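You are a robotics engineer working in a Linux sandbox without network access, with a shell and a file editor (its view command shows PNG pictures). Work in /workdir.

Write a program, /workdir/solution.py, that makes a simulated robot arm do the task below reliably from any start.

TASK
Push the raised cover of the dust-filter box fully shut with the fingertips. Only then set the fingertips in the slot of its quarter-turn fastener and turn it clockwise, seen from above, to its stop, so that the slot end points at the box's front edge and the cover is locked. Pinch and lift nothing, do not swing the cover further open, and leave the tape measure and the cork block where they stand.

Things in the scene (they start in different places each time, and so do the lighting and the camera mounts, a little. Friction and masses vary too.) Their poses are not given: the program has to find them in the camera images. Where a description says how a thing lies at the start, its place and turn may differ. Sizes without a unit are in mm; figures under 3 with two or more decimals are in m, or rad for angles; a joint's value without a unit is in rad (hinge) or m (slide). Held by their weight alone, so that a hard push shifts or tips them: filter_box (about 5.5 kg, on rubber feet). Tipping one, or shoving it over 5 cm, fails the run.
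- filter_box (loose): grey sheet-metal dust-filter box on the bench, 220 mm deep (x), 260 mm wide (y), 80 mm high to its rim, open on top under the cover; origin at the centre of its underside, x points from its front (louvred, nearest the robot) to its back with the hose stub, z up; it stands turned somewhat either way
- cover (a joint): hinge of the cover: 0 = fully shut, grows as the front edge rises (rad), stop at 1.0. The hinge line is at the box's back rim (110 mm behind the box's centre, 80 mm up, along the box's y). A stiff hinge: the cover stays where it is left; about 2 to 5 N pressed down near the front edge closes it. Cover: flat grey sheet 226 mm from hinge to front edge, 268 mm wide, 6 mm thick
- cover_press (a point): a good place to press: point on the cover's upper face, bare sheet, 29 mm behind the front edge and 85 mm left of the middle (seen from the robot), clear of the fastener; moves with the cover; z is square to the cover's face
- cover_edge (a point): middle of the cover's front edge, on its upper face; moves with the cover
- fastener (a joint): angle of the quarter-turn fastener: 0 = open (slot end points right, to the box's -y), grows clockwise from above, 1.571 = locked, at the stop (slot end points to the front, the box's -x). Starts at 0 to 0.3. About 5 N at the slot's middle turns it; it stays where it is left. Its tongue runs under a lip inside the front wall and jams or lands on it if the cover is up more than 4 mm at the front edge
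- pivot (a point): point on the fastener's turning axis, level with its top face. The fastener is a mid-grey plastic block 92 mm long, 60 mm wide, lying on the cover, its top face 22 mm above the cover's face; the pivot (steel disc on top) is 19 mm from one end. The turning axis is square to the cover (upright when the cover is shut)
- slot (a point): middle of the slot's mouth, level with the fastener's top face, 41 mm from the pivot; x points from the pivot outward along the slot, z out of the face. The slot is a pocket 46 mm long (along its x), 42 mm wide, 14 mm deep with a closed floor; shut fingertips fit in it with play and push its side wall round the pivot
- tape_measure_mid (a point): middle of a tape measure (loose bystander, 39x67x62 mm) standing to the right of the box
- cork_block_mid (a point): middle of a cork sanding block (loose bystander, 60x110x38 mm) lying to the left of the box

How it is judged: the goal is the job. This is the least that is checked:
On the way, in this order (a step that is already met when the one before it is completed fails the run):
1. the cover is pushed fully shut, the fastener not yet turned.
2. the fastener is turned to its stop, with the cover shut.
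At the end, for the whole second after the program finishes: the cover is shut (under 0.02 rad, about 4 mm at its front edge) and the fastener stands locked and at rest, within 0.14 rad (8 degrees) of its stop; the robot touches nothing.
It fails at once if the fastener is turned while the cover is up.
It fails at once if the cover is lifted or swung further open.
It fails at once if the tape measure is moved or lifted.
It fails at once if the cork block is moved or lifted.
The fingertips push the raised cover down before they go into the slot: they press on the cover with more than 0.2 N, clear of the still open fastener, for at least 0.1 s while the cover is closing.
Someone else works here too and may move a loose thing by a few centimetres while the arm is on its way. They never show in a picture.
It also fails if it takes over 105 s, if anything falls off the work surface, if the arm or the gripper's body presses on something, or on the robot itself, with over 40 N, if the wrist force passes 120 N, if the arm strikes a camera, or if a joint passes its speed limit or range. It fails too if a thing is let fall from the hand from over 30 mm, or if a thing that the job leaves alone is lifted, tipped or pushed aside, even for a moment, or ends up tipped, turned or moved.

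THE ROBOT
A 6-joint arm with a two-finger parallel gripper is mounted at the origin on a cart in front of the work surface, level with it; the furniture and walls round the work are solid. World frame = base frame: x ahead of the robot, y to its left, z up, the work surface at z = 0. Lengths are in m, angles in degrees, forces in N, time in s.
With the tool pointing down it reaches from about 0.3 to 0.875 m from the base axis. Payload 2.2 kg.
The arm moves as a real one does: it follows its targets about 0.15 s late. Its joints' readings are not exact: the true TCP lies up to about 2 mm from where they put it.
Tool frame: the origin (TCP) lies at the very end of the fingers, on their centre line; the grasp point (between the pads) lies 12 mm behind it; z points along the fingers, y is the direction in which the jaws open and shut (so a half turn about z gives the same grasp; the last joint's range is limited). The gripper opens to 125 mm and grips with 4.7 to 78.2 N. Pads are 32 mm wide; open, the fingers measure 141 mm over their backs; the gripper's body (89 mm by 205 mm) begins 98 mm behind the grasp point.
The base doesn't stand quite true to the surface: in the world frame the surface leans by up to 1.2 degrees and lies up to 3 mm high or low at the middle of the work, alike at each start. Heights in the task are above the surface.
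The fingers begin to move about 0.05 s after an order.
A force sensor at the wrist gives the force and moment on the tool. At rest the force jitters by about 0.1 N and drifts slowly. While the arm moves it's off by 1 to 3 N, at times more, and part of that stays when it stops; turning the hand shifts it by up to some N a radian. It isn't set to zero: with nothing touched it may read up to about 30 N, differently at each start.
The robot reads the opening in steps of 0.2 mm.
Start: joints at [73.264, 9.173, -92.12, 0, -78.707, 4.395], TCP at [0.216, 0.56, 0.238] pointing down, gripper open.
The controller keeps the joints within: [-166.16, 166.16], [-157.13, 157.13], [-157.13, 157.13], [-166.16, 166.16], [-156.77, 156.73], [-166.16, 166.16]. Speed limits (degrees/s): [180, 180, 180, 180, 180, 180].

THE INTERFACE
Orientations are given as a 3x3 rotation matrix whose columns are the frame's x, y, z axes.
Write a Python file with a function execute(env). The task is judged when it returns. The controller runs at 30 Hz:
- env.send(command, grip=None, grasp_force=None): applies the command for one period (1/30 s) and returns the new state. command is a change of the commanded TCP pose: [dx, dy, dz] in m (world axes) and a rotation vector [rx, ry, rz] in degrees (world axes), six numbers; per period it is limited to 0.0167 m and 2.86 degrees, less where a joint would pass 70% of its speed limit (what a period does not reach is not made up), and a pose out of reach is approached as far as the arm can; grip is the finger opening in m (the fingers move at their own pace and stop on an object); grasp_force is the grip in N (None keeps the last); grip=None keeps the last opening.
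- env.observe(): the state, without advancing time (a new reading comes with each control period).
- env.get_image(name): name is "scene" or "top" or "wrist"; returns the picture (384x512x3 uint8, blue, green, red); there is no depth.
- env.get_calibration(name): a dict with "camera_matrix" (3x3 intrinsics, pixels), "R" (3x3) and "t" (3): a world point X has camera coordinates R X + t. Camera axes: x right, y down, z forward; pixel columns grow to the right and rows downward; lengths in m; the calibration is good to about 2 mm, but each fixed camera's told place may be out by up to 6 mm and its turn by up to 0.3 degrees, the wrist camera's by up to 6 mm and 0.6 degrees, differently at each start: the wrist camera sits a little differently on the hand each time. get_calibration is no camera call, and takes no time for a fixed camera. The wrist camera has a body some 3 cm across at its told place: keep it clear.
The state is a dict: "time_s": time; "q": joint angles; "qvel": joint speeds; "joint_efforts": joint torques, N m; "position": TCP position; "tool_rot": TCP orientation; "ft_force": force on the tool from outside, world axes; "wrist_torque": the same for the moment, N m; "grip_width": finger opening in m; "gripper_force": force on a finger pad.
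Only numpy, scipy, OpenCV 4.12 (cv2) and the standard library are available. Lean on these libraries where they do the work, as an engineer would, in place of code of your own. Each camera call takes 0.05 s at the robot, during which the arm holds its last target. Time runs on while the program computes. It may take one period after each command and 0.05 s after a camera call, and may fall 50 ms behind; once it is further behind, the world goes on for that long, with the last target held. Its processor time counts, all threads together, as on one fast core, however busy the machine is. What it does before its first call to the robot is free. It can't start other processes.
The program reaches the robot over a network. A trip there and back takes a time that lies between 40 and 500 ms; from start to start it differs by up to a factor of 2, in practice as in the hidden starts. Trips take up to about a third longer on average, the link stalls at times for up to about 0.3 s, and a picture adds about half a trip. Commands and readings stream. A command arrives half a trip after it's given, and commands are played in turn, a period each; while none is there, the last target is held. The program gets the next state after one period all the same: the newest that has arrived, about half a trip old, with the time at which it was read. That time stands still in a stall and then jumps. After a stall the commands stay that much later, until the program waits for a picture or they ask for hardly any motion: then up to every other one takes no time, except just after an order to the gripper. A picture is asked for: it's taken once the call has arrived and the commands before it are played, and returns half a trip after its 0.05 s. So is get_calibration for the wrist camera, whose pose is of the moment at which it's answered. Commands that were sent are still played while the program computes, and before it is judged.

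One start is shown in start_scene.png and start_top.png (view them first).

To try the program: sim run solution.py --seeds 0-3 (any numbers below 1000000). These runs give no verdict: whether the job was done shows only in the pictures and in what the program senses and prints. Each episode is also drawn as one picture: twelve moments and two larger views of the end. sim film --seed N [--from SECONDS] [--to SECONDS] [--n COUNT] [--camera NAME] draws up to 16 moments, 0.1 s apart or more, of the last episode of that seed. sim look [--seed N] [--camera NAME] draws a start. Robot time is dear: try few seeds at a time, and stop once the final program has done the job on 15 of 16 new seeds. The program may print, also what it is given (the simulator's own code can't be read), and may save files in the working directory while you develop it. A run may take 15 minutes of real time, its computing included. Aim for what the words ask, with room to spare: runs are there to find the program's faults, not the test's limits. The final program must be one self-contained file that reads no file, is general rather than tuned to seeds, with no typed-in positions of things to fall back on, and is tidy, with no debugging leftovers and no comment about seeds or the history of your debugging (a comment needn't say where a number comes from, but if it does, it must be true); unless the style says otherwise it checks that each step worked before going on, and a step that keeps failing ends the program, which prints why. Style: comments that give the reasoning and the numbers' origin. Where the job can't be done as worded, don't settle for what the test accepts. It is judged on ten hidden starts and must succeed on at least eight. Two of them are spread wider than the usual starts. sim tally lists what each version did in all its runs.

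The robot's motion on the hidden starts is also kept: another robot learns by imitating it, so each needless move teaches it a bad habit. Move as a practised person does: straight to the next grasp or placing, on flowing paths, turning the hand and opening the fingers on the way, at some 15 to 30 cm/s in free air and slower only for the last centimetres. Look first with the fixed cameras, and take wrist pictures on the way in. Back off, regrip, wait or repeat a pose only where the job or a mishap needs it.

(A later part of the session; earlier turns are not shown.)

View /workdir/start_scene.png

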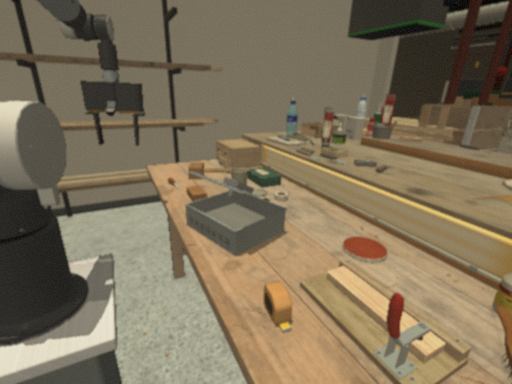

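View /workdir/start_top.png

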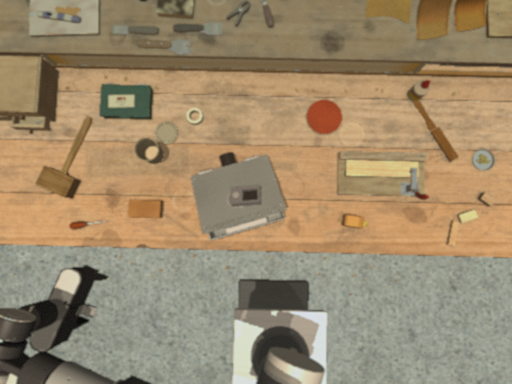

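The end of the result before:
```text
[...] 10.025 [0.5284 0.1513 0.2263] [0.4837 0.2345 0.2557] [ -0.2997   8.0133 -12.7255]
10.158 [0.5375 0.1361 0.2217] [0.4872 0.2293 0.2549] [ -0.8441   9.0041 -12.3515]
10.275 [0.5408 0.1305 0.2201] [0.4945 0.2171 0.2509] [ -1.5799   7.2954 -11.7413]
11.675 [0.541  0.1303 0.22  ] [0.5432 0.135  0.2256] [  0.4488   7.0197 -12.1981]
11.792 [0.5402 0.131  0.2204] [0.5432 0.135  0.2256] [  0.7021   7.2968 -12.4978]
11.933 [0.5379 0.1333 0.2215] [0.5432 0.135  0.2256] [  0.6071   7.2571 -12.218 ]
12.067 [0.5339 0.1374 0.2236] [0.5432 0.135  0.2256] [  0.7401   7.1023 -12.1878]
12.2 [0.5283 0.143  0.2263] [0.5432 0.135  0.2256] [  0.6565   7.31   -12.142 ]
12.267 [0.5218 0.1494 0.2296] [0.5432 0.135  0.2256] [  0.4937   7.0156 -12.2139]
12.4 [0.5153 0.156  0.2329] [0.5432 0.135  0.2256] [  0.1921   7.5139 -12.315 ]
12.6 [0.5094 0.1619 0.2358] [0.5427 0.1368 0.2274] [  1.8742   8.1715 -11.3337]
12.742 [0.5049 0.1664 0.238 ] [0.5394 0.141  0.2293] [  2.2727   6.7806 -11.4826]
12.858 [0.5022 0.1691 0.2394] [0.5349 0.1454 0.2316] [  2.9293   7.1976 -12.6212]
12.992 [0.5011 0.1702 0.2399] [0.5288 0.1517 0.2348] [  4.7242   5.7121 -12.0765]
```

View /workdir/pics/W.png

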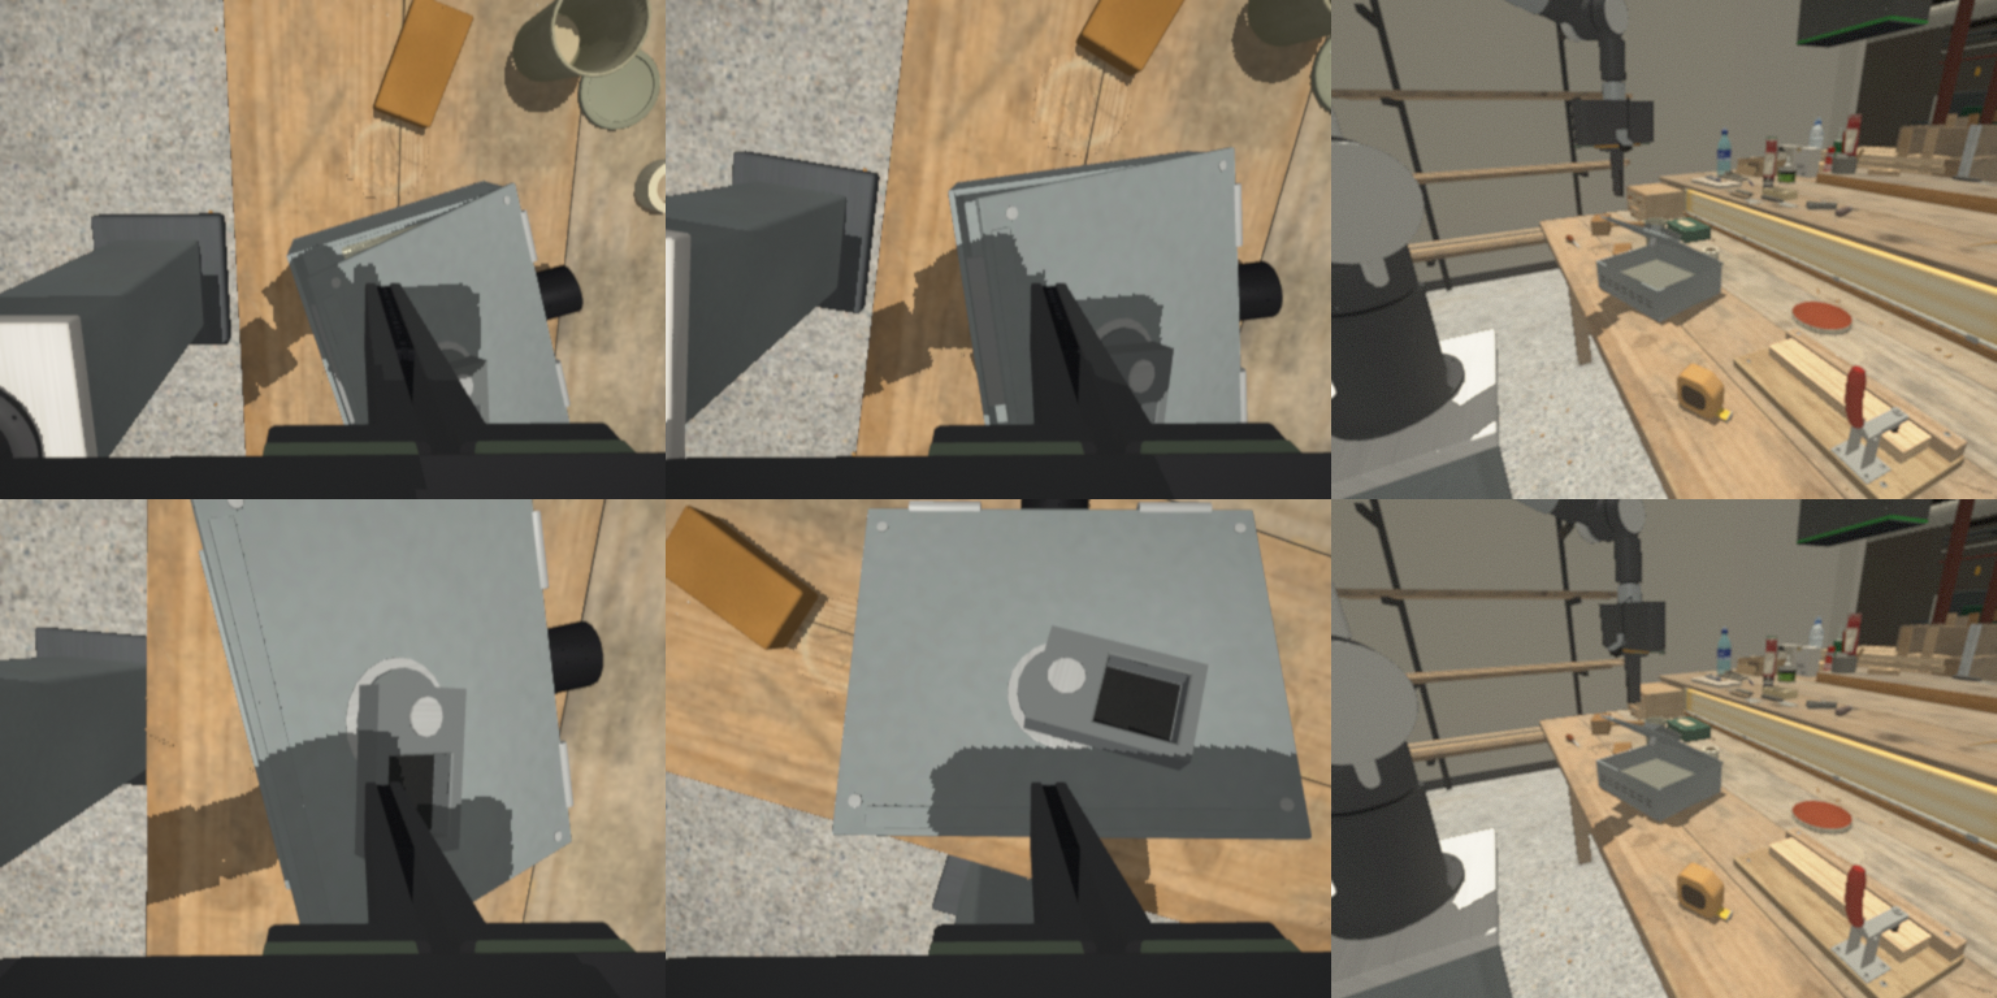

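```bash
cd /workdir; python3 - <<'E'
import pickle,cv2,numpy as np,glob
log,pics=pickle.load(open('data/survey.pkl','rb'))
g=lambda im:(255*(im/255.)**0.5).astype(np.uint8)
a=cv2.resize(g(pics[7][1][190:384,200:400]),None,fx=4,fy=4,interpolation=cv2.INTER_CUBIC)
b=cv2.resize(g(pics[2][1][190:384,60:260]),None,fx=4,fy=4,interpolation=cv2.INTER_CUBIC)
cv2.imwrite('pics/z.png',np.vstack([np.hstack([a,b]),np.hstack([cv2.resize(pics[7][1][60:254,240:440],None,fx=4,fy=4,interpolation=cv2.INTER_CUBIC),cv2.resize(g(pics[8][1][120:217,180:280]),None,fx=8,fy=8,interpolation=cv2.INTER_CUBIC)])]))
for f in sorted(glob.glob('data/cap*')):
    im=pickle.load(open(f,'rb'))['wrist'][0]; m=im.max(2)<55
    o=[]
    for x0,x1 in((140,220),(370,440)):
        ys,xs=np.nonzero(m[195:260,x0:x1]); y=ys.min(); r=xs[ys==y+4]; o+=[y+195,r.min()+x0,r.max()+x0]
    print(o, [int(np.argmax(m[280:,c]))+280 for c in (5,300,350)])
E
```

View /workdir/pics/z.png

```text
[np.int64(218), np.int64(160), np.int64(174), np.int64(230), np.int64(398), np.int64(417)] [324, 343, 345]
[np.int64(220), np.int64(169), np.int64(184), np.int64(218), np.int64(404), np.int64(421)] [329, 280, 351]
[np.int64(219), np.int64(170), np.int64(184), np.int64(195), np.int64(400), np.int64(403)] [325, 280, 350]
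[np.int64(214), np.int64(166), np.int64(181), np.int64(213), np.int64(403), np.int64(419)] [319, 280, 340]
[np.int64(204), np.int64(170), np.int64(185), np.int64(205), np.int64(403), np.int64(420)] [296, 280, 314]
[np.int64(209), np.int64(170), np.int64(183), np.int64(207), np.int64(399), np.int64(413)] [303, 302, 318]
[np.int64(216), np.int64(169), np.int64(183), np.int64(215), np.int64(407), np.int64(424)] [324, 325, 347]
[np.int64(215), np.int64(164), np.int64(179), np.int64(212), np.int64(400), np.int64(415)] [317, 280, 338]
[np.int64(215), np.int64(165), np.int64(178), np.int64(216), np.int64(399), np.int64(414)] [320, 280, 344]
[np.int64(215), np.int64(178), np.int64(186), np.int64(213), np.int64(407), np.int64(424)] [318, 339, 341]
[np.int64(216), np.int64(163), np.int64(176), np.int64(215), np.int64(392), np.int64(407)] [320, 280, 339]
[np.int64(219), np.int64(179), np.int64(187), np.int64(219), np.int64(404), np.int64(417)] [323, 280, 347]
```

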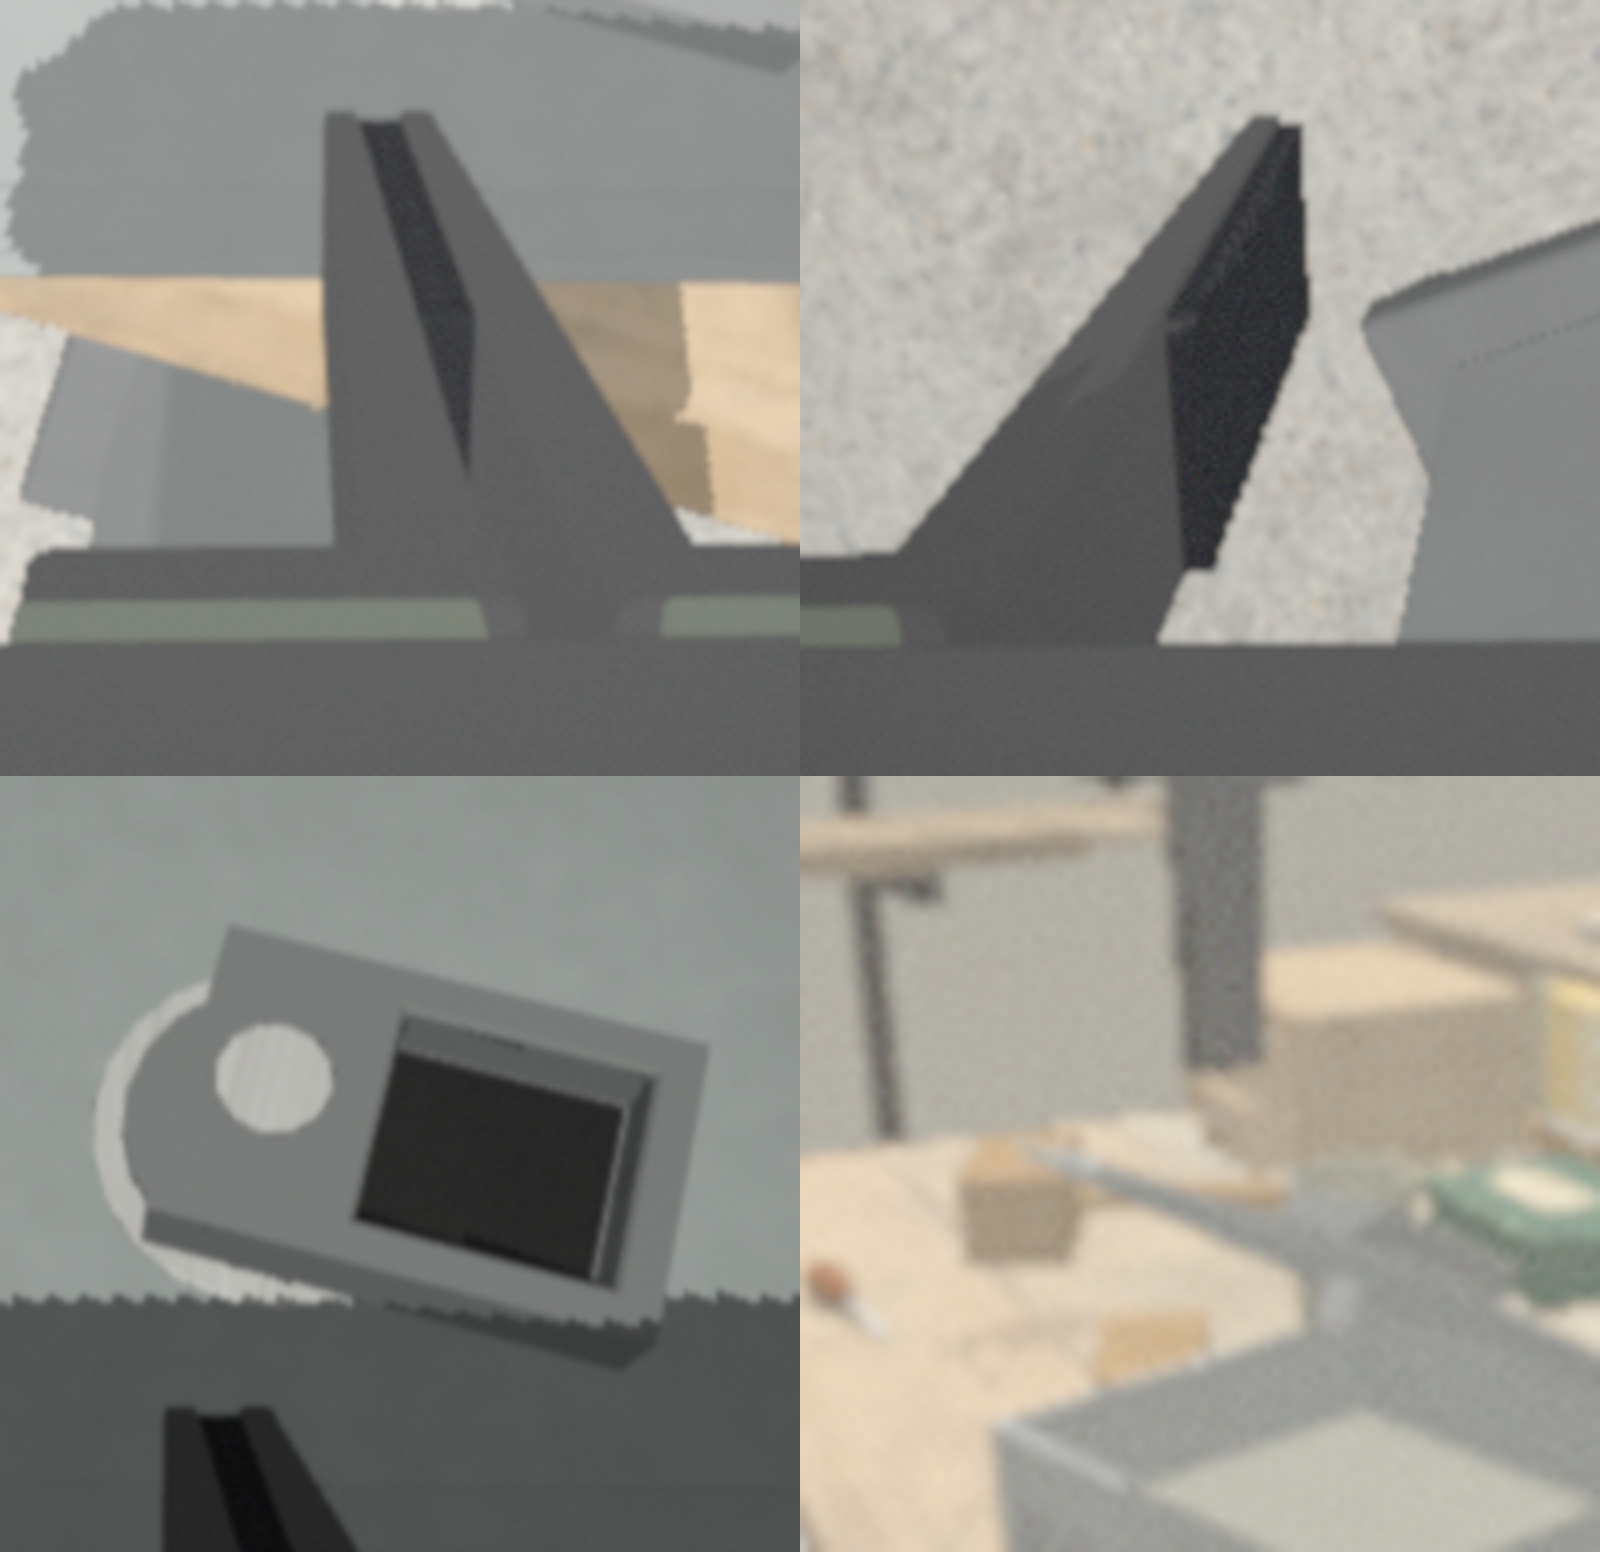

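```bash
cd /workdir; cat > dev/vision.py <<'E'
import itertools

import cv2
import numpy as np
from scipy.optimize import least_squares
from scipy.spatial.transform import Rotation

# ------------------------------------------------------------------ geometry
# Metres and radians. From the task description unless marked "measured".
BOX_HALF = np.array([0.110, 0.130])
RIM_Z = 0.080
HINGE = np.array([0.110, 0.0, RIM_Z])           # in the box frame
COVER_LEN, COVER_HALF_W, COVER_T = 0.226, 0.134, 0.006
BLOCK_X, BLOCK_HALF_W, BLOCK_H = (-0.019, 0.073), 0.030, 0.022
SLOT_R, SLOT_HALF_L, SLOT_HALF_W, SLOT_DEPTH = 0.041, 0.023, 0.021, 0.014
LOCKED = np.pi / 2
PIVOT_FROM_HINGE = 0.140                        # measured in wrist pictures
DISC_R = 0.011                                  # measured in wrist pictures

# The state of the box is one vector: place, heading, the two joints, and the
# small lean of the bench in the robot's frame.
X, Y, Z, YAW, COVER, TURN, LEAN_X, LEAN_Y = range(8)


def rot(axis, angle):
    """Rotation matrix (or a stack of them) about one of the axes 0, 1, 2."""
    return Rotation.from_rotvec(np.multiply.outer(angle, np.eye(3)[axis])).as_matrix()


def frames(box):
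    """World poses (R, origin) of the body, the cover and the fastener.

    The cover's origin is the middle of the hinge line; the fastener's is the
    pivot point, with x along the slot.
    """
    r_body = Rotation.from_rotvec([box[LEAN_X], box[LEAN_Y], 0]).as_matrix() @ rot(2, box[YAW])
    r_cover = r_body @ rot(1, box[COVER])
    hinge = box[:3] + r_body @ HINGE
    pivot = hinge + r_cover @ [-PIVOT_FROM_HINGE, 0, COVER_T + BLOCK_H]
    return {"body": (r_body, box[:3]), "cover": (r_cover, hinge),
            "fastener": (r_cover @ rot(2, -np.pi / 2 - box[TURN]), pivot)}


def to_world(frame, points):
    return np.asarray(points) @ frame[0].T + frame[1]


def to_local(frame, points):
    return (np.asarray(points) - frame[1]) @ frame[0]


# Each part as a cuboid (low corner, high corner) in its own frame.
SOLIDS = {
    "body": np.array([[*-BOX_HALF, 0.004], [*BOX_HALF, RIM_Z]]),
    "cover": np.array([[-COVER_LEN, -COVER_HALF_W, 0], [0, COVER_HALF_W, COVER_T]]),
    "fastener": np.array([[BLOCK_X[0], -BLOCK_HALF_W, -BLOCK_H], [BLOCK_X[1], BLOCK_HALF_W, 0]]),
}


# ---------------------------------------------------------------- perception
class View:
    """One picture with its camera pose and the maps that the search reads."""

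    def __init__(self, image, camera_matrix, rotation, centre):
        self.K, self.R, self.centre = np.array(camera_matrix), np.array(rotation), np.array(centre)
        # In logarithms a shadow only adds a constant, so an edge is as strong
        # in the hand's shadow as in the light.
        self.log = np.log(cv2.GaussianBlur(image.astype(np.float32), (0, 0), 0.7) + 8)
        self.light = self.log.mean(axis=2)
        # Red over blue: 0.3 to 0.7 on the wooden bench, near 0 on the box.
        self.warmth = cv2.GaussianBlur(self.log[..., 2] - self.log[..., 0], (0, 0), 1.0)
        self.free = np.ones(image.shape[:2], np.float32)      # 0 where the hand hides the scene

    def project(self, points):
        p = (points - self.centre) @ (self.K @ self.R).T
        return p[..., :2] / np.maximum(p[..., 2:], 1e-3)

    def read(self, channel, pixels):
        """Interpolate a map at an (n, m, 2) array of pixels; 0 outside the picture."""
        return cv2.remap(channel, pixels.astype(np.float32), None, cv2.INTER_LINEAR)


def rectangle_pairs(low, high, z, gap, count):
    """Points just inside and just outside the sides of a level rectangle."""
    inner, outer = [], []
    for axis, sign in itertools.product((0, 1), (-1, 1)):
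        p = np.full((count, 3), float(z))
        p[:, axis] = (high if sign > 0 else low)[axis]
        p[:, 1 - axis] = np.linspace(low[1 - axis], high[1 - axis], 2 * count + 1)[1::2]
        inner.append(p - sign * gap * np.eye(3)[axis])
        outer.append(p + sign * gap * np.eye(3)[axis])
    return np.vstack(inner), np.vstack(outer)


def search(view, box, reach, step, yaws, covers):
    """Grid search round `box` for a grey cover on wood with a dark slot in it."""
    shifts = np.array([(dx, dy, 0) for dx in np.arange(-reach[0], reach[0] + 1e-6, step)
                       for dy in np.arange(-reach[1], reach[1] + 1e-6, step)])
    outline = rectangle_pairs(*SOLIDS["cover"], COVER_T, step, 6)
    slot = rectangle_pairs((SLOT_R - SLOT_HALF_L, -SLOT_HALF_W), (SLOT_R + SLOT_HALF_L, SLOT_HALF_W),
                           -0.003, 0.008, 2)
    best_score, best = -np.inf, None
    for yaw, cover in itertools.product(yaws, covers):
        trial = box.copy()
        trial[[YAW, COVER]] = yaw, cover
        parts = frames(trial)
        score = 0
        # The limits (0.25, 0.6) are a little under the usual contrasts, so
        # that a few vivid pairs cannot outvote many ordinary ones.
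        for part, pairs, channel, limit in (("cover", outline, view.warmth, 0.25),
                                            ("fastener", slot, view.light, 0.6)):
            inner, outer = (view.project(to_world(parts[part], p) + shifts[:, None]) for p in pairs)
            seen = view.read(view.free, inner) * view.read(view.free, outer) > 0.99
            contrast = np.clip((view.read(channel, outer) - view.read(channel, inner)) / limit, -1, 1)
            score = score + (contrast * seen).sum(axis=1)
        if score.max() > best_score:
            best_score, best = score.max(), trial
            best[:3] += shifts[score.argmax()]
    return best


def model_edges(box, view):
    """Points on the edges that this camera should see.

    Returns {part: (points, outward directions, tangents, polarity)} in the part's
    frame. Polarity is +1 if the outer side is the lighter, -1 if it is the
    darker, 0 if that depends on the background.
    """
    parts = frames(box)
    rows = {part: [] for part in parts}
    axes = np.eye(3)

    def add(part, a, b, outward, polarity, spacing):
        count = max(3, int(np.linalg.norm(b - a) / spacing))
        tangent = (b - a) / np.linalg.norm(b - a)
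        rows[part] += [(*p, *outward, *tangent, polarity) for p in np.linspace(a, b, 2 * count + 1)[1::2]]

    # Outlines: the cuboid edges where a face turned to the camera meets one turned away.
    for part, corners in SOLIDS.items():
        eye = to_local(parts[part], view.centre)
        facing = np.array([eye < corners[0], eye > corners[1]])
        for (i, j), (si, sj) in itertools.product(((0, 1), (0, 2), (1, 2)), np.ndindex(2, 2)):
            if part == "fastener":
                # Only three top edges: the pivot end merges with its round foot.
                if j != 2 or sj != 1 or (i, si) == (0, 0):
                    continue
            elif facing[si, i] == facing[sj, j]:
                continue
            ends = corners.copy()
            ends[:, i], ends[:, j] = corners[si, i], corners[sj, j]
            add(part, *ends, (2 * si - 1) * axes[i] + (2 * sj - 1) * axes[j], 0, 0.009)

    # The slot's dark floor ends at the foot of a wall that the camera sees,
    # and at the top of a wall that it looks over.
    middle, half = SLOT_R * axes[0], (SLOT_HALF_L, SLOT_HALF_W)
    eye = to_local(parts["fastener"], view.centre) - middle
    for i, sign in itertools.product((0, 1), (-1, 1)):
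        wall_seen = sign * eye[i] < half[i]
        centre = middle + sign * half[i] * axes[i] - wall_seen * SLOT_DEPTH * axes[2]
        along = 0.65 * half[1 - i] * axes[1 - i]
        add("fastener", centre - along, centre + along, sign * axes[i], 1, 0.004)

    for a in np.linspace(0, 2 * np.pi, 16, endpoint=False):
        c, s = np.cos(a), np.sin(a)
        rows["fastener"].append((DISC_R * c, DISC_R * s, 0.0005, c, s, 0, -s, c, 0, -1))

    edges = {}
    for part, table in rows.items():
        table = np.array(table).reshape(-1, 10)
        points = to_world(parts[part], table[:, :3])
        visible = view.read(view.free, view.project(points)[None])[0] > 0.99
        for other, corners in SOLIDS.items():
            if other != part:
                # Slab test of the line of sight, with the solid grown by 2 mm
                # to drop edges that run close beside it in the picture.
                p, eye = to_local(parts[other], points), to_local(parts[other], view.centre)
                t = (corners[:, None] + np.array([-0.002, 0.002])[:, None, None] - p) / (eye - p + 1e-12)
                visible &= np.maximum(t.min(axis=0).max(axis=1), 0) > t.max(axis=0).min(axis=1)
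        edges[part] = np.split(table[visible], [3, 6, 9], axis=1)
    return edges


def match_edges(box, view, radius):
    """Look up to `radius` pixels across each model edge for an edge in the picture."""
    parts, edges = frames(box), model_edges(box, view)

    def pixels(which):
        return np.vstack([view.project(to_world(parts[part], e[0] + (0.001 * e[which] if which else 0)))
                          for part, e in edges.items()])

    at = pixels(0)
    if len(at) < 20:
        raise Failure("the box is not in the picture")
    tangent = pixels(2) - at
    tangent /= np.linalg.norm(tangent, axis=1, keepdims=True)
    normal = tangent[:, ::-1] * [1, -1]
    normal *= np.where((normal * (pixels(1) - at)).sum(axis=1, keepdims=True) < 0, -1, 1)
    polarity = np.vstack([e[3] for e in edges.values()])

    offsets = np.arange(-radius - 1, radius + 1.01, 0.25)
    line = at[:, None] + offsets[:, None] * normal[:, None]
    profile = np.mean([view.read(view.log, line + k * tangent[:, None]) for k in (-1.5, 0, 1.5)], axis=0)
    change, offsets = profile[:, 8:] - profile[:, :-8], offsets[4:-4]
    light, warmth = change.mean(axis=2), change[..., 2] - change[..., 0]
    # Colour counts for more than brightness: shadow edges have little of it.
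    strength = np.where(polarity == 0, np.hypot(light, 2 * warmth), polarity * light)
    strength *= view.read(view.free, line[:, 4:-4]) > 0.99
    peak = (strength >= np.roll(strength, 1, axis=1)) & (strength > np.roll(strength, -1, axis=1))
    peak[:, [0, -1]] = False
    merit = peak * np.sqrt(np.clip(strength, 0, None)) * np.exp(-0.5 * (offsets / radius) ** 2)
    pick = merit.argmax(axis=1)
    found = merit.max(axis=1) ** 2 > 0.04       # weaker steps are sensor noise
    return {"points": {part: e[0] for part, e in edges.items()}, "normal": normal, "found": found,
            "target": at + offsets[pick][:, None] * normal,
            "close": found & (np.abs(offsets[pick]) < 1.3), "polarity": polarity[:, 0]}


def fit(views, start, prior, sigma, radii, slack=0.0):
    """Fit the box's state to the edges in the views, within `sigma` of `prior`.

    `slack` is the calibration error in pixels by which each picture may slide.
    Returns the state and each view's final edge matches.
    """
    scale = np.r_[sigma, np.full(2 * len(views), slack + 1e-3)]
    mean = np.r_[prior, np.zeros(2 * len(views))]
    u = (np.r_[start, np.zeros(2 * len(views))] - mean) / scale
    told = [view.K.copy() for view in views]

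    def unpack(u):
        state = mean + u * scale
        for view, k, slide in zip(views, told, state[8:].reshape(-1, 2)):
            view.K[:2, 2] = k[:2, 2] + slide
        return state[:8]

    def residuals(u, matches, softness):
        parts, errors = frames(unpack(u)), []
        for view, m in zip(views, matches):
            at = view.project(np.vstack([to_world(parts[part], p) for part, p in m["points"].items()]))
            errors.append(((at - m["target"]) * m["normal"]).sum(axis=1)[m["found"]])
        e = np.concatenate(errors)
        # Cauchy loss on the edges alone, so that the priors stay quadratic.
        return np.r_[np.sign(e) * softness * np.sqrt(np.log1p((e / softness) ** 2)), u]

    for radius in radii:
        matches = [match_edges(unpack(u), view, radius) for view in views]
        u = least_squares(residuals, u, args=(matches, radius / 4), method="lm", x_scale="jac",
                          ftol=1e-2, diff_step=None).x
    box = unpack(u)
    matches = [match_edges(box, view, 3) for view in views]
    unpack(np.zeros_like(u))
    return box, matches


class Failure(Exception):
    pass
E
cat > dev/t1.py <<'E'
import sys,time,pickle,glob; sys.path.insert(0,'dev')
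from vision import *
np.set_printoptions(precision=3,suppress=True,linewidth=150)
def fv(im,c): R=np.array(c['R']); return View(im,c['camera_matrix'],R,-R.T@c['t'])
def draw(im,m,k=4,pad=15):
    o=cv2.resize(im,None,fx=k,fy=k,interpolation=cv2.INTER_CUBIC)
    for p,f,c in zip(m['target'],m['found'],m['close']):
        cv2.circle(o,tuple(((p+.5)*k).astype(int).tolist()),2,(0,255,0) if c else (0,0,255) if f else (255,0,0),-1)
    return o
def crop(o,m,k,w,h):
    c=(np.median(m['target'],0)*k).astype(int); return cv2.getRectSubPix(o,(w,h),tuple(map(float,c)))
def locate(top,scene):
    b=np.array([.6,0,0,0,.4,.15,0,0.])
    b=search(top,b,(.3,.45),.02,np.radians([-45,-22,0,22,45]),[.4])
    b=search(top,b,(.03,.03),.006,np.radians(np.arange(-66,67,4)),[.3,.6])
    sig=np.array([.05,.05,.003,.2,.3,.15,.01,.01]); best=None
    for a in (.2,.35,.5,.65,.8):
        s=b.copy();s[COVER]=a
        r,m=fit([top,scene],s,b,sig,(5,3),2.0); q=sum(x['close'].mean() for x in m)
        print('   ',a,r,q)
        if best is None or q>best[0]: best=q,r,m
    return best
if __name__=='__main__':
  L=[]
  for f in sorted(glob.glob('data/cap*')):
    d=pickle.load(open(f,'rb')); t=time.process_time(); top,scene=fv(*d['top']),fv(*d['scene'])
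    q,r,m=locate(top,scene); print(f,r,[x['close'].mean().round(2) for x in m],time.process_time()-t)
    L+=[np.hstack([crop(draw(d[n][0],x,2.5),x,2.5,330,330) for n,x in zip(('top','scene'),m)])]
  cv2.imwrite('pics/z.png',np.vstack([np.hstack(L[i:i+3]) for i in range(0,12,3)]))
E
OMP_NUM_THREADS=1 python3 dev/t1.py
```

View /workdir/pics/z.png

```text
    0.2 [ 0.517  0.208  0.003  0.211  0.209  0.107 -0.    -0.029] 1.3457013574660635
    0.35 [ 0.518  0.205  0.001  0.221  0.413  0.06  -0.012 -0.022] 1.5836542164035425
    0.5 [ 0.515  0.205 -0.001  0.221  0.486  0.172 -0.004 -0.023] 1.4595953909094321
    0.65 [ 0.522  0.208 -0.003  0.229  0.651 -0.066 -0.007  0.002] 1.0948275862068966
    0.8 [ 0.52   0.211 -0.002  0.221  0.813  0.157 -0.012 -0.002] 1.1244185521383732
data/cap00_572.pkl [ 0.518  0.205  0.001  0.221  0.413  0.06  -0.012 -0.022] [np.float64(0.79), np.float64(0.8)] 0.23232193200000006
    0.2 [ 0.559  0.167  0.005  0.307  0.198 -0.117  0.003 -0.02 ] 1.018071771978022
    0.35 [0.564 0.171 0.004 0.306 0.365 0.122 0.001 0.005] 1.1465554129225501
    0.5 [ 0.564  0.169  0.003  0.297  0.526  0.226 -0.005 -0.002] 1.5359257066745597
    0.65 [ 0.564  0.169  0.001  0.297  0.645  0.396 -0.002  0.001] 1.429114525582132
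    0.8 [ 0.566  0.171 -0.     0.301  0.796  0.151  0.009  0.004] 1.2606107297940887
data/cap01_59.pkl [ 0.564  0.169  0.003  0.297  0.526  0.226 -0.005 -0.002] [np.float64(0.87), np.float64(0.67)] 0.22629540599999998
    0.2 [ 0.598  0.031  0.006 -0.267  0.286  0.011 -0.002 -0.003] 1.277434123156497
    0.35 [ 0.599  0.033  0.004 -0.276  0.476  0.198 -0.009 -0.012] 1.5835650723025583
    0.5 [ 0.598  0.029  0.003 -0.269  0.506  0.206 -0.017 -0.003] 1.4299958454507686
    0.65 [ 0.603  0.033  0.    -0.265  0.698  0.253 -0.007 -0.001] 1.20625
    0.8 [ 0.599  0.03  -0.    -0.268  0.861  0.479 -0.008 -0.008] 1.0678537203622986
data/cap02_339.pkl [ 0.599  0.033  0.004 -0.276  0.476  0.198 -0.009 -0.012] [np.float64(0.86), np.float64(0.73)] 0.23011998899999986
    0.2 [ 0.576  0.04   0.003  0.263  0.213  0.116  0.001 -0.014] 1.3080155138978669
    0.35 [ 0.575  0.037  0.002  0.26   0.343  0.087 -0.019 -0.02 ] 1.4949952682536216
    0.5 [ 0.578  0.039 -0.002  0.253  0.513  0.394 -0.012 -0.009] 1.173941080640782
    0.65 [ 0.583  0.05  -0.004  0.259  0.668  0.173  0.003  0.012] 1.1411522313792566
    0.8 [ 0.58   0.046 -0.002  0.259  0.839  0.15   0.004 -0.002] 1.0625405205149578
data/cap03_414.pkl [ 0.575  0.037  0.002  0.26   0.343  0.087 -0.019 -0.02 ] [np.float64(0.71), np.float64(0.78)] 0.22240842500000002
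    0.2 [ 0.573  0.125  0.003  0.014  0.189  0.05  -0.002 -0.01 ] 1.260989010989011
    0.35 [ 0.575  0.124 -0.     0.014  0.325  0.121 -0.025 -0.011] 1.6399971703452179
    0.5 [ 0.574  0.126 -0.004  0.016  0.487  0.37   0.004 -0.009] 1.2504327655449385
    0.65 [ 0.577  0.126 -0.005  0.023  0.65   0.132 -0.006 -0.005] 1.2519543410584575
    0.8 [ 0.576  0.127 -0.004  0.022  0.767  0.491  0.006 -0.007] 1.1215802222855515
data/cap04_841.pkl [ 0.575  0.124 -0.     0.014  0.325  0.121 -0.025 -0.011] [np.float64(0.89), np.float64(0.75)] 0.22604305800000013
    0.2 [ 0.561  0.016  0.005 -0.325  0.138  0.028  0.009 -0.004] 1.0963688485427616
    0.35 [ 0.564  0.014  0.004 -0.336  0.325  0.005  0.002  0.002] 1.2583859649122808
    0.5 [ 0.564  0.014  0.001 -0.341  0.497  0.168 -0.028 -0.004] 1.6322523262178437
    0.65 [ 0.566  0.017 -0.001 -0.338  0.632  0.147 -0.009  0.001] 1.1730821591450549
    0.8 [ 0.567  0.021 -0.001 -0.336  0.809  0.173  0.007 -0.002] 1.0848246241947028
data/cap05_72.pkl [ 0.564  0.014  0.001 -0.341  0.497  0.168 -0.028 -0.004] [np.float64(0.87), np.float64(0.77)] 0.212521591
    0.2 [ 0.566  0.104  0.003 -0.337  0.144  0.276  0.002 -0.014] 1.0726441699893028
    0.35 [ 0.563  0.097  0.006 -0.323  0.301  0.019 -0.    -0.01 ] 1.0506769533318205
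    0.5 [ 0.564  0.1    0.005 -0.328  0.473  0.092 -0.002 -0.004] 1.2839999999999998
    0.65 [ 0.564  0.095  0.002 -0.319  0.604  0.219 -0.02  -0.   ] 1.6526153846153846
    0.8 [ 0.564  0.101 -0.001 -0.321  0.756  0.034 -0.007 -0.001] 1.175984251968504
data/cap06_85.pkl [ 0.564  0.095  0.002 -0.319  0.604  0.219 -0.02  -0.   ] [np.float64(0.88), np.float64(0.77)] 0.21092703200000007
    0.2 [ 0.623  0.041  0.003 -0.722  0.219  0.148  0.007  0.023] 1.4348231955490833
    0.35 [ 0.618  0.03   0.001 -0.712  0.402  0.148 -0.014 -0.004] 1.6690328305235138
    0.5 [ 0.62   0.04  -0.003 -0.714  0.52   0.083  0.012  0.003] 1.2994027391617753
    0.65 [ 0.624  0.041 -0.003 -0.716  0.673  0.17   0.003  0.011] 1.179082443788326
    0.8 [ 0.62   0.038 -0.003 -0.718  0.833  0.156 -0.004  0.008] 1.0820064427059366
data/cap07_998.pkl [ 0.618  0.03   0.001 -0.712  0.402  0.148 -0.014 -0.004] [np.float64(0.86), np.float64(0.81)] 0.21448927299999987
    0.2 [ 0.509  0.164  0.003  0.311  0.216  0.34   0.008 -0.025] 1.045895281189399
    0.35 [ 0.51   0.167  0.005  0.318  0.357 -0.018  0.002 -0.024] 1.0820480701479682
    0.5 [ 0.513  0.169  0.001  0.321  0.551  0.168 -0.003 -0.005] 1.6246481351161153
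    0.65 [ 0.511  0.167  0.001  0.322  0.627  0.219 -0.005 -0.017] 1.3842534008225245
    0.8 [ 0.52   0.173 -0.003  0.324  0.78   0.224 -0.009  0.005] 1.250207182320442
data/cap08_945.pkl [ 0.513  0.169  0.001  0.321  0.551  0.168 -0.003 -0.005] [np.float64(0.85), np.float64(0.78)] 0.20238510900000017
    0.2 [ 0.555  0.114  0.005  0.095  0.206 -0.154 -0.002 -0.015] 1.146288494114581
    0.35 [ 0.557  0.11   0.003  0.091  0.367 -0.025 -0.003 -0.006] 1.2882105263157895
    0.5 [ 0.559  0.104 -0.     0.094  0.525  0.272 -0.017 -0.007] 1.655856595511768
    0.65 [ 0.561  0.111 -0.002  0.101  0.684  0.081 -0.002  0.001] 1.1927702115328889
    0.8 [ 0.561  0.117 -0.003  0.097  0.798  0.32   0.016 -0.   ] 1.1696389734667245
data/cap09_949.pkl [ 0.559  0.104 -0.     0.094  0.525  0.272 -0.017 -0.007] [np.float64(0.91), np.float64(0.74)] 0.21034906200000014
    0.2 [ 0.524  0.115  0.003 -0.396  0.15  -0.051  0.004 -0.007] 1.0811589291765502
    0.35 [ 0.52   0.114  0.005 -0.396  0.28   0.012  0.    -0.006] 1.2759462759462759
    0.5 [ 0.522  0.107  0.003 -0.379  0.462  0.149 -0.014 -0.005] 1.613152219153203
    0.65 [ 0.52   0.104  0.    -0.384  0.526  0.111 -0.005 -0.021] 1.4724485981308413
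    0.8 [ 0.522  0.108 -0.    -0.383  0.765  0.15  -0.021 -0.001] 1.065129835718071
data/cap10_180.pkl [ 0.522  0.107  0.003 -0.379  0.462  0.149 -0.014 -0.005] [np.float64(0.83), np.float64(0.78)] 0.21609392199999977
    0.2 [ 0.585  0.082  0.005 -0.032  0.214  0.19   0.001 -0.013] 1.254906204906205
    0.35 [ 0.589  0.08   0.001 -0.032  0.352  0.263 -0.01  -0.005] 1.617234262125903
    0.5 [ 0.59   0.082 -0.002 -0.033  0.483  0.165  0.009 -0.006] 1.2490323715693175
    0.65 [ 0.589  0.078 -0.002 -0.023  0.668  0.246  0.005 -0.008] 1.1573660714285714
    0.8 [ 0.59   0.084 -0.004 -0.025  0.811  0.24   0.015 -0.007] 1.0268078915619898
data/cap11_195.pkl [ 0.589  0.08   0.001 -0.032  0.352  0.263 -0.01  -0.005] [np.float64(0.9), np.float64(0.71)] 0.2092027609999998
```

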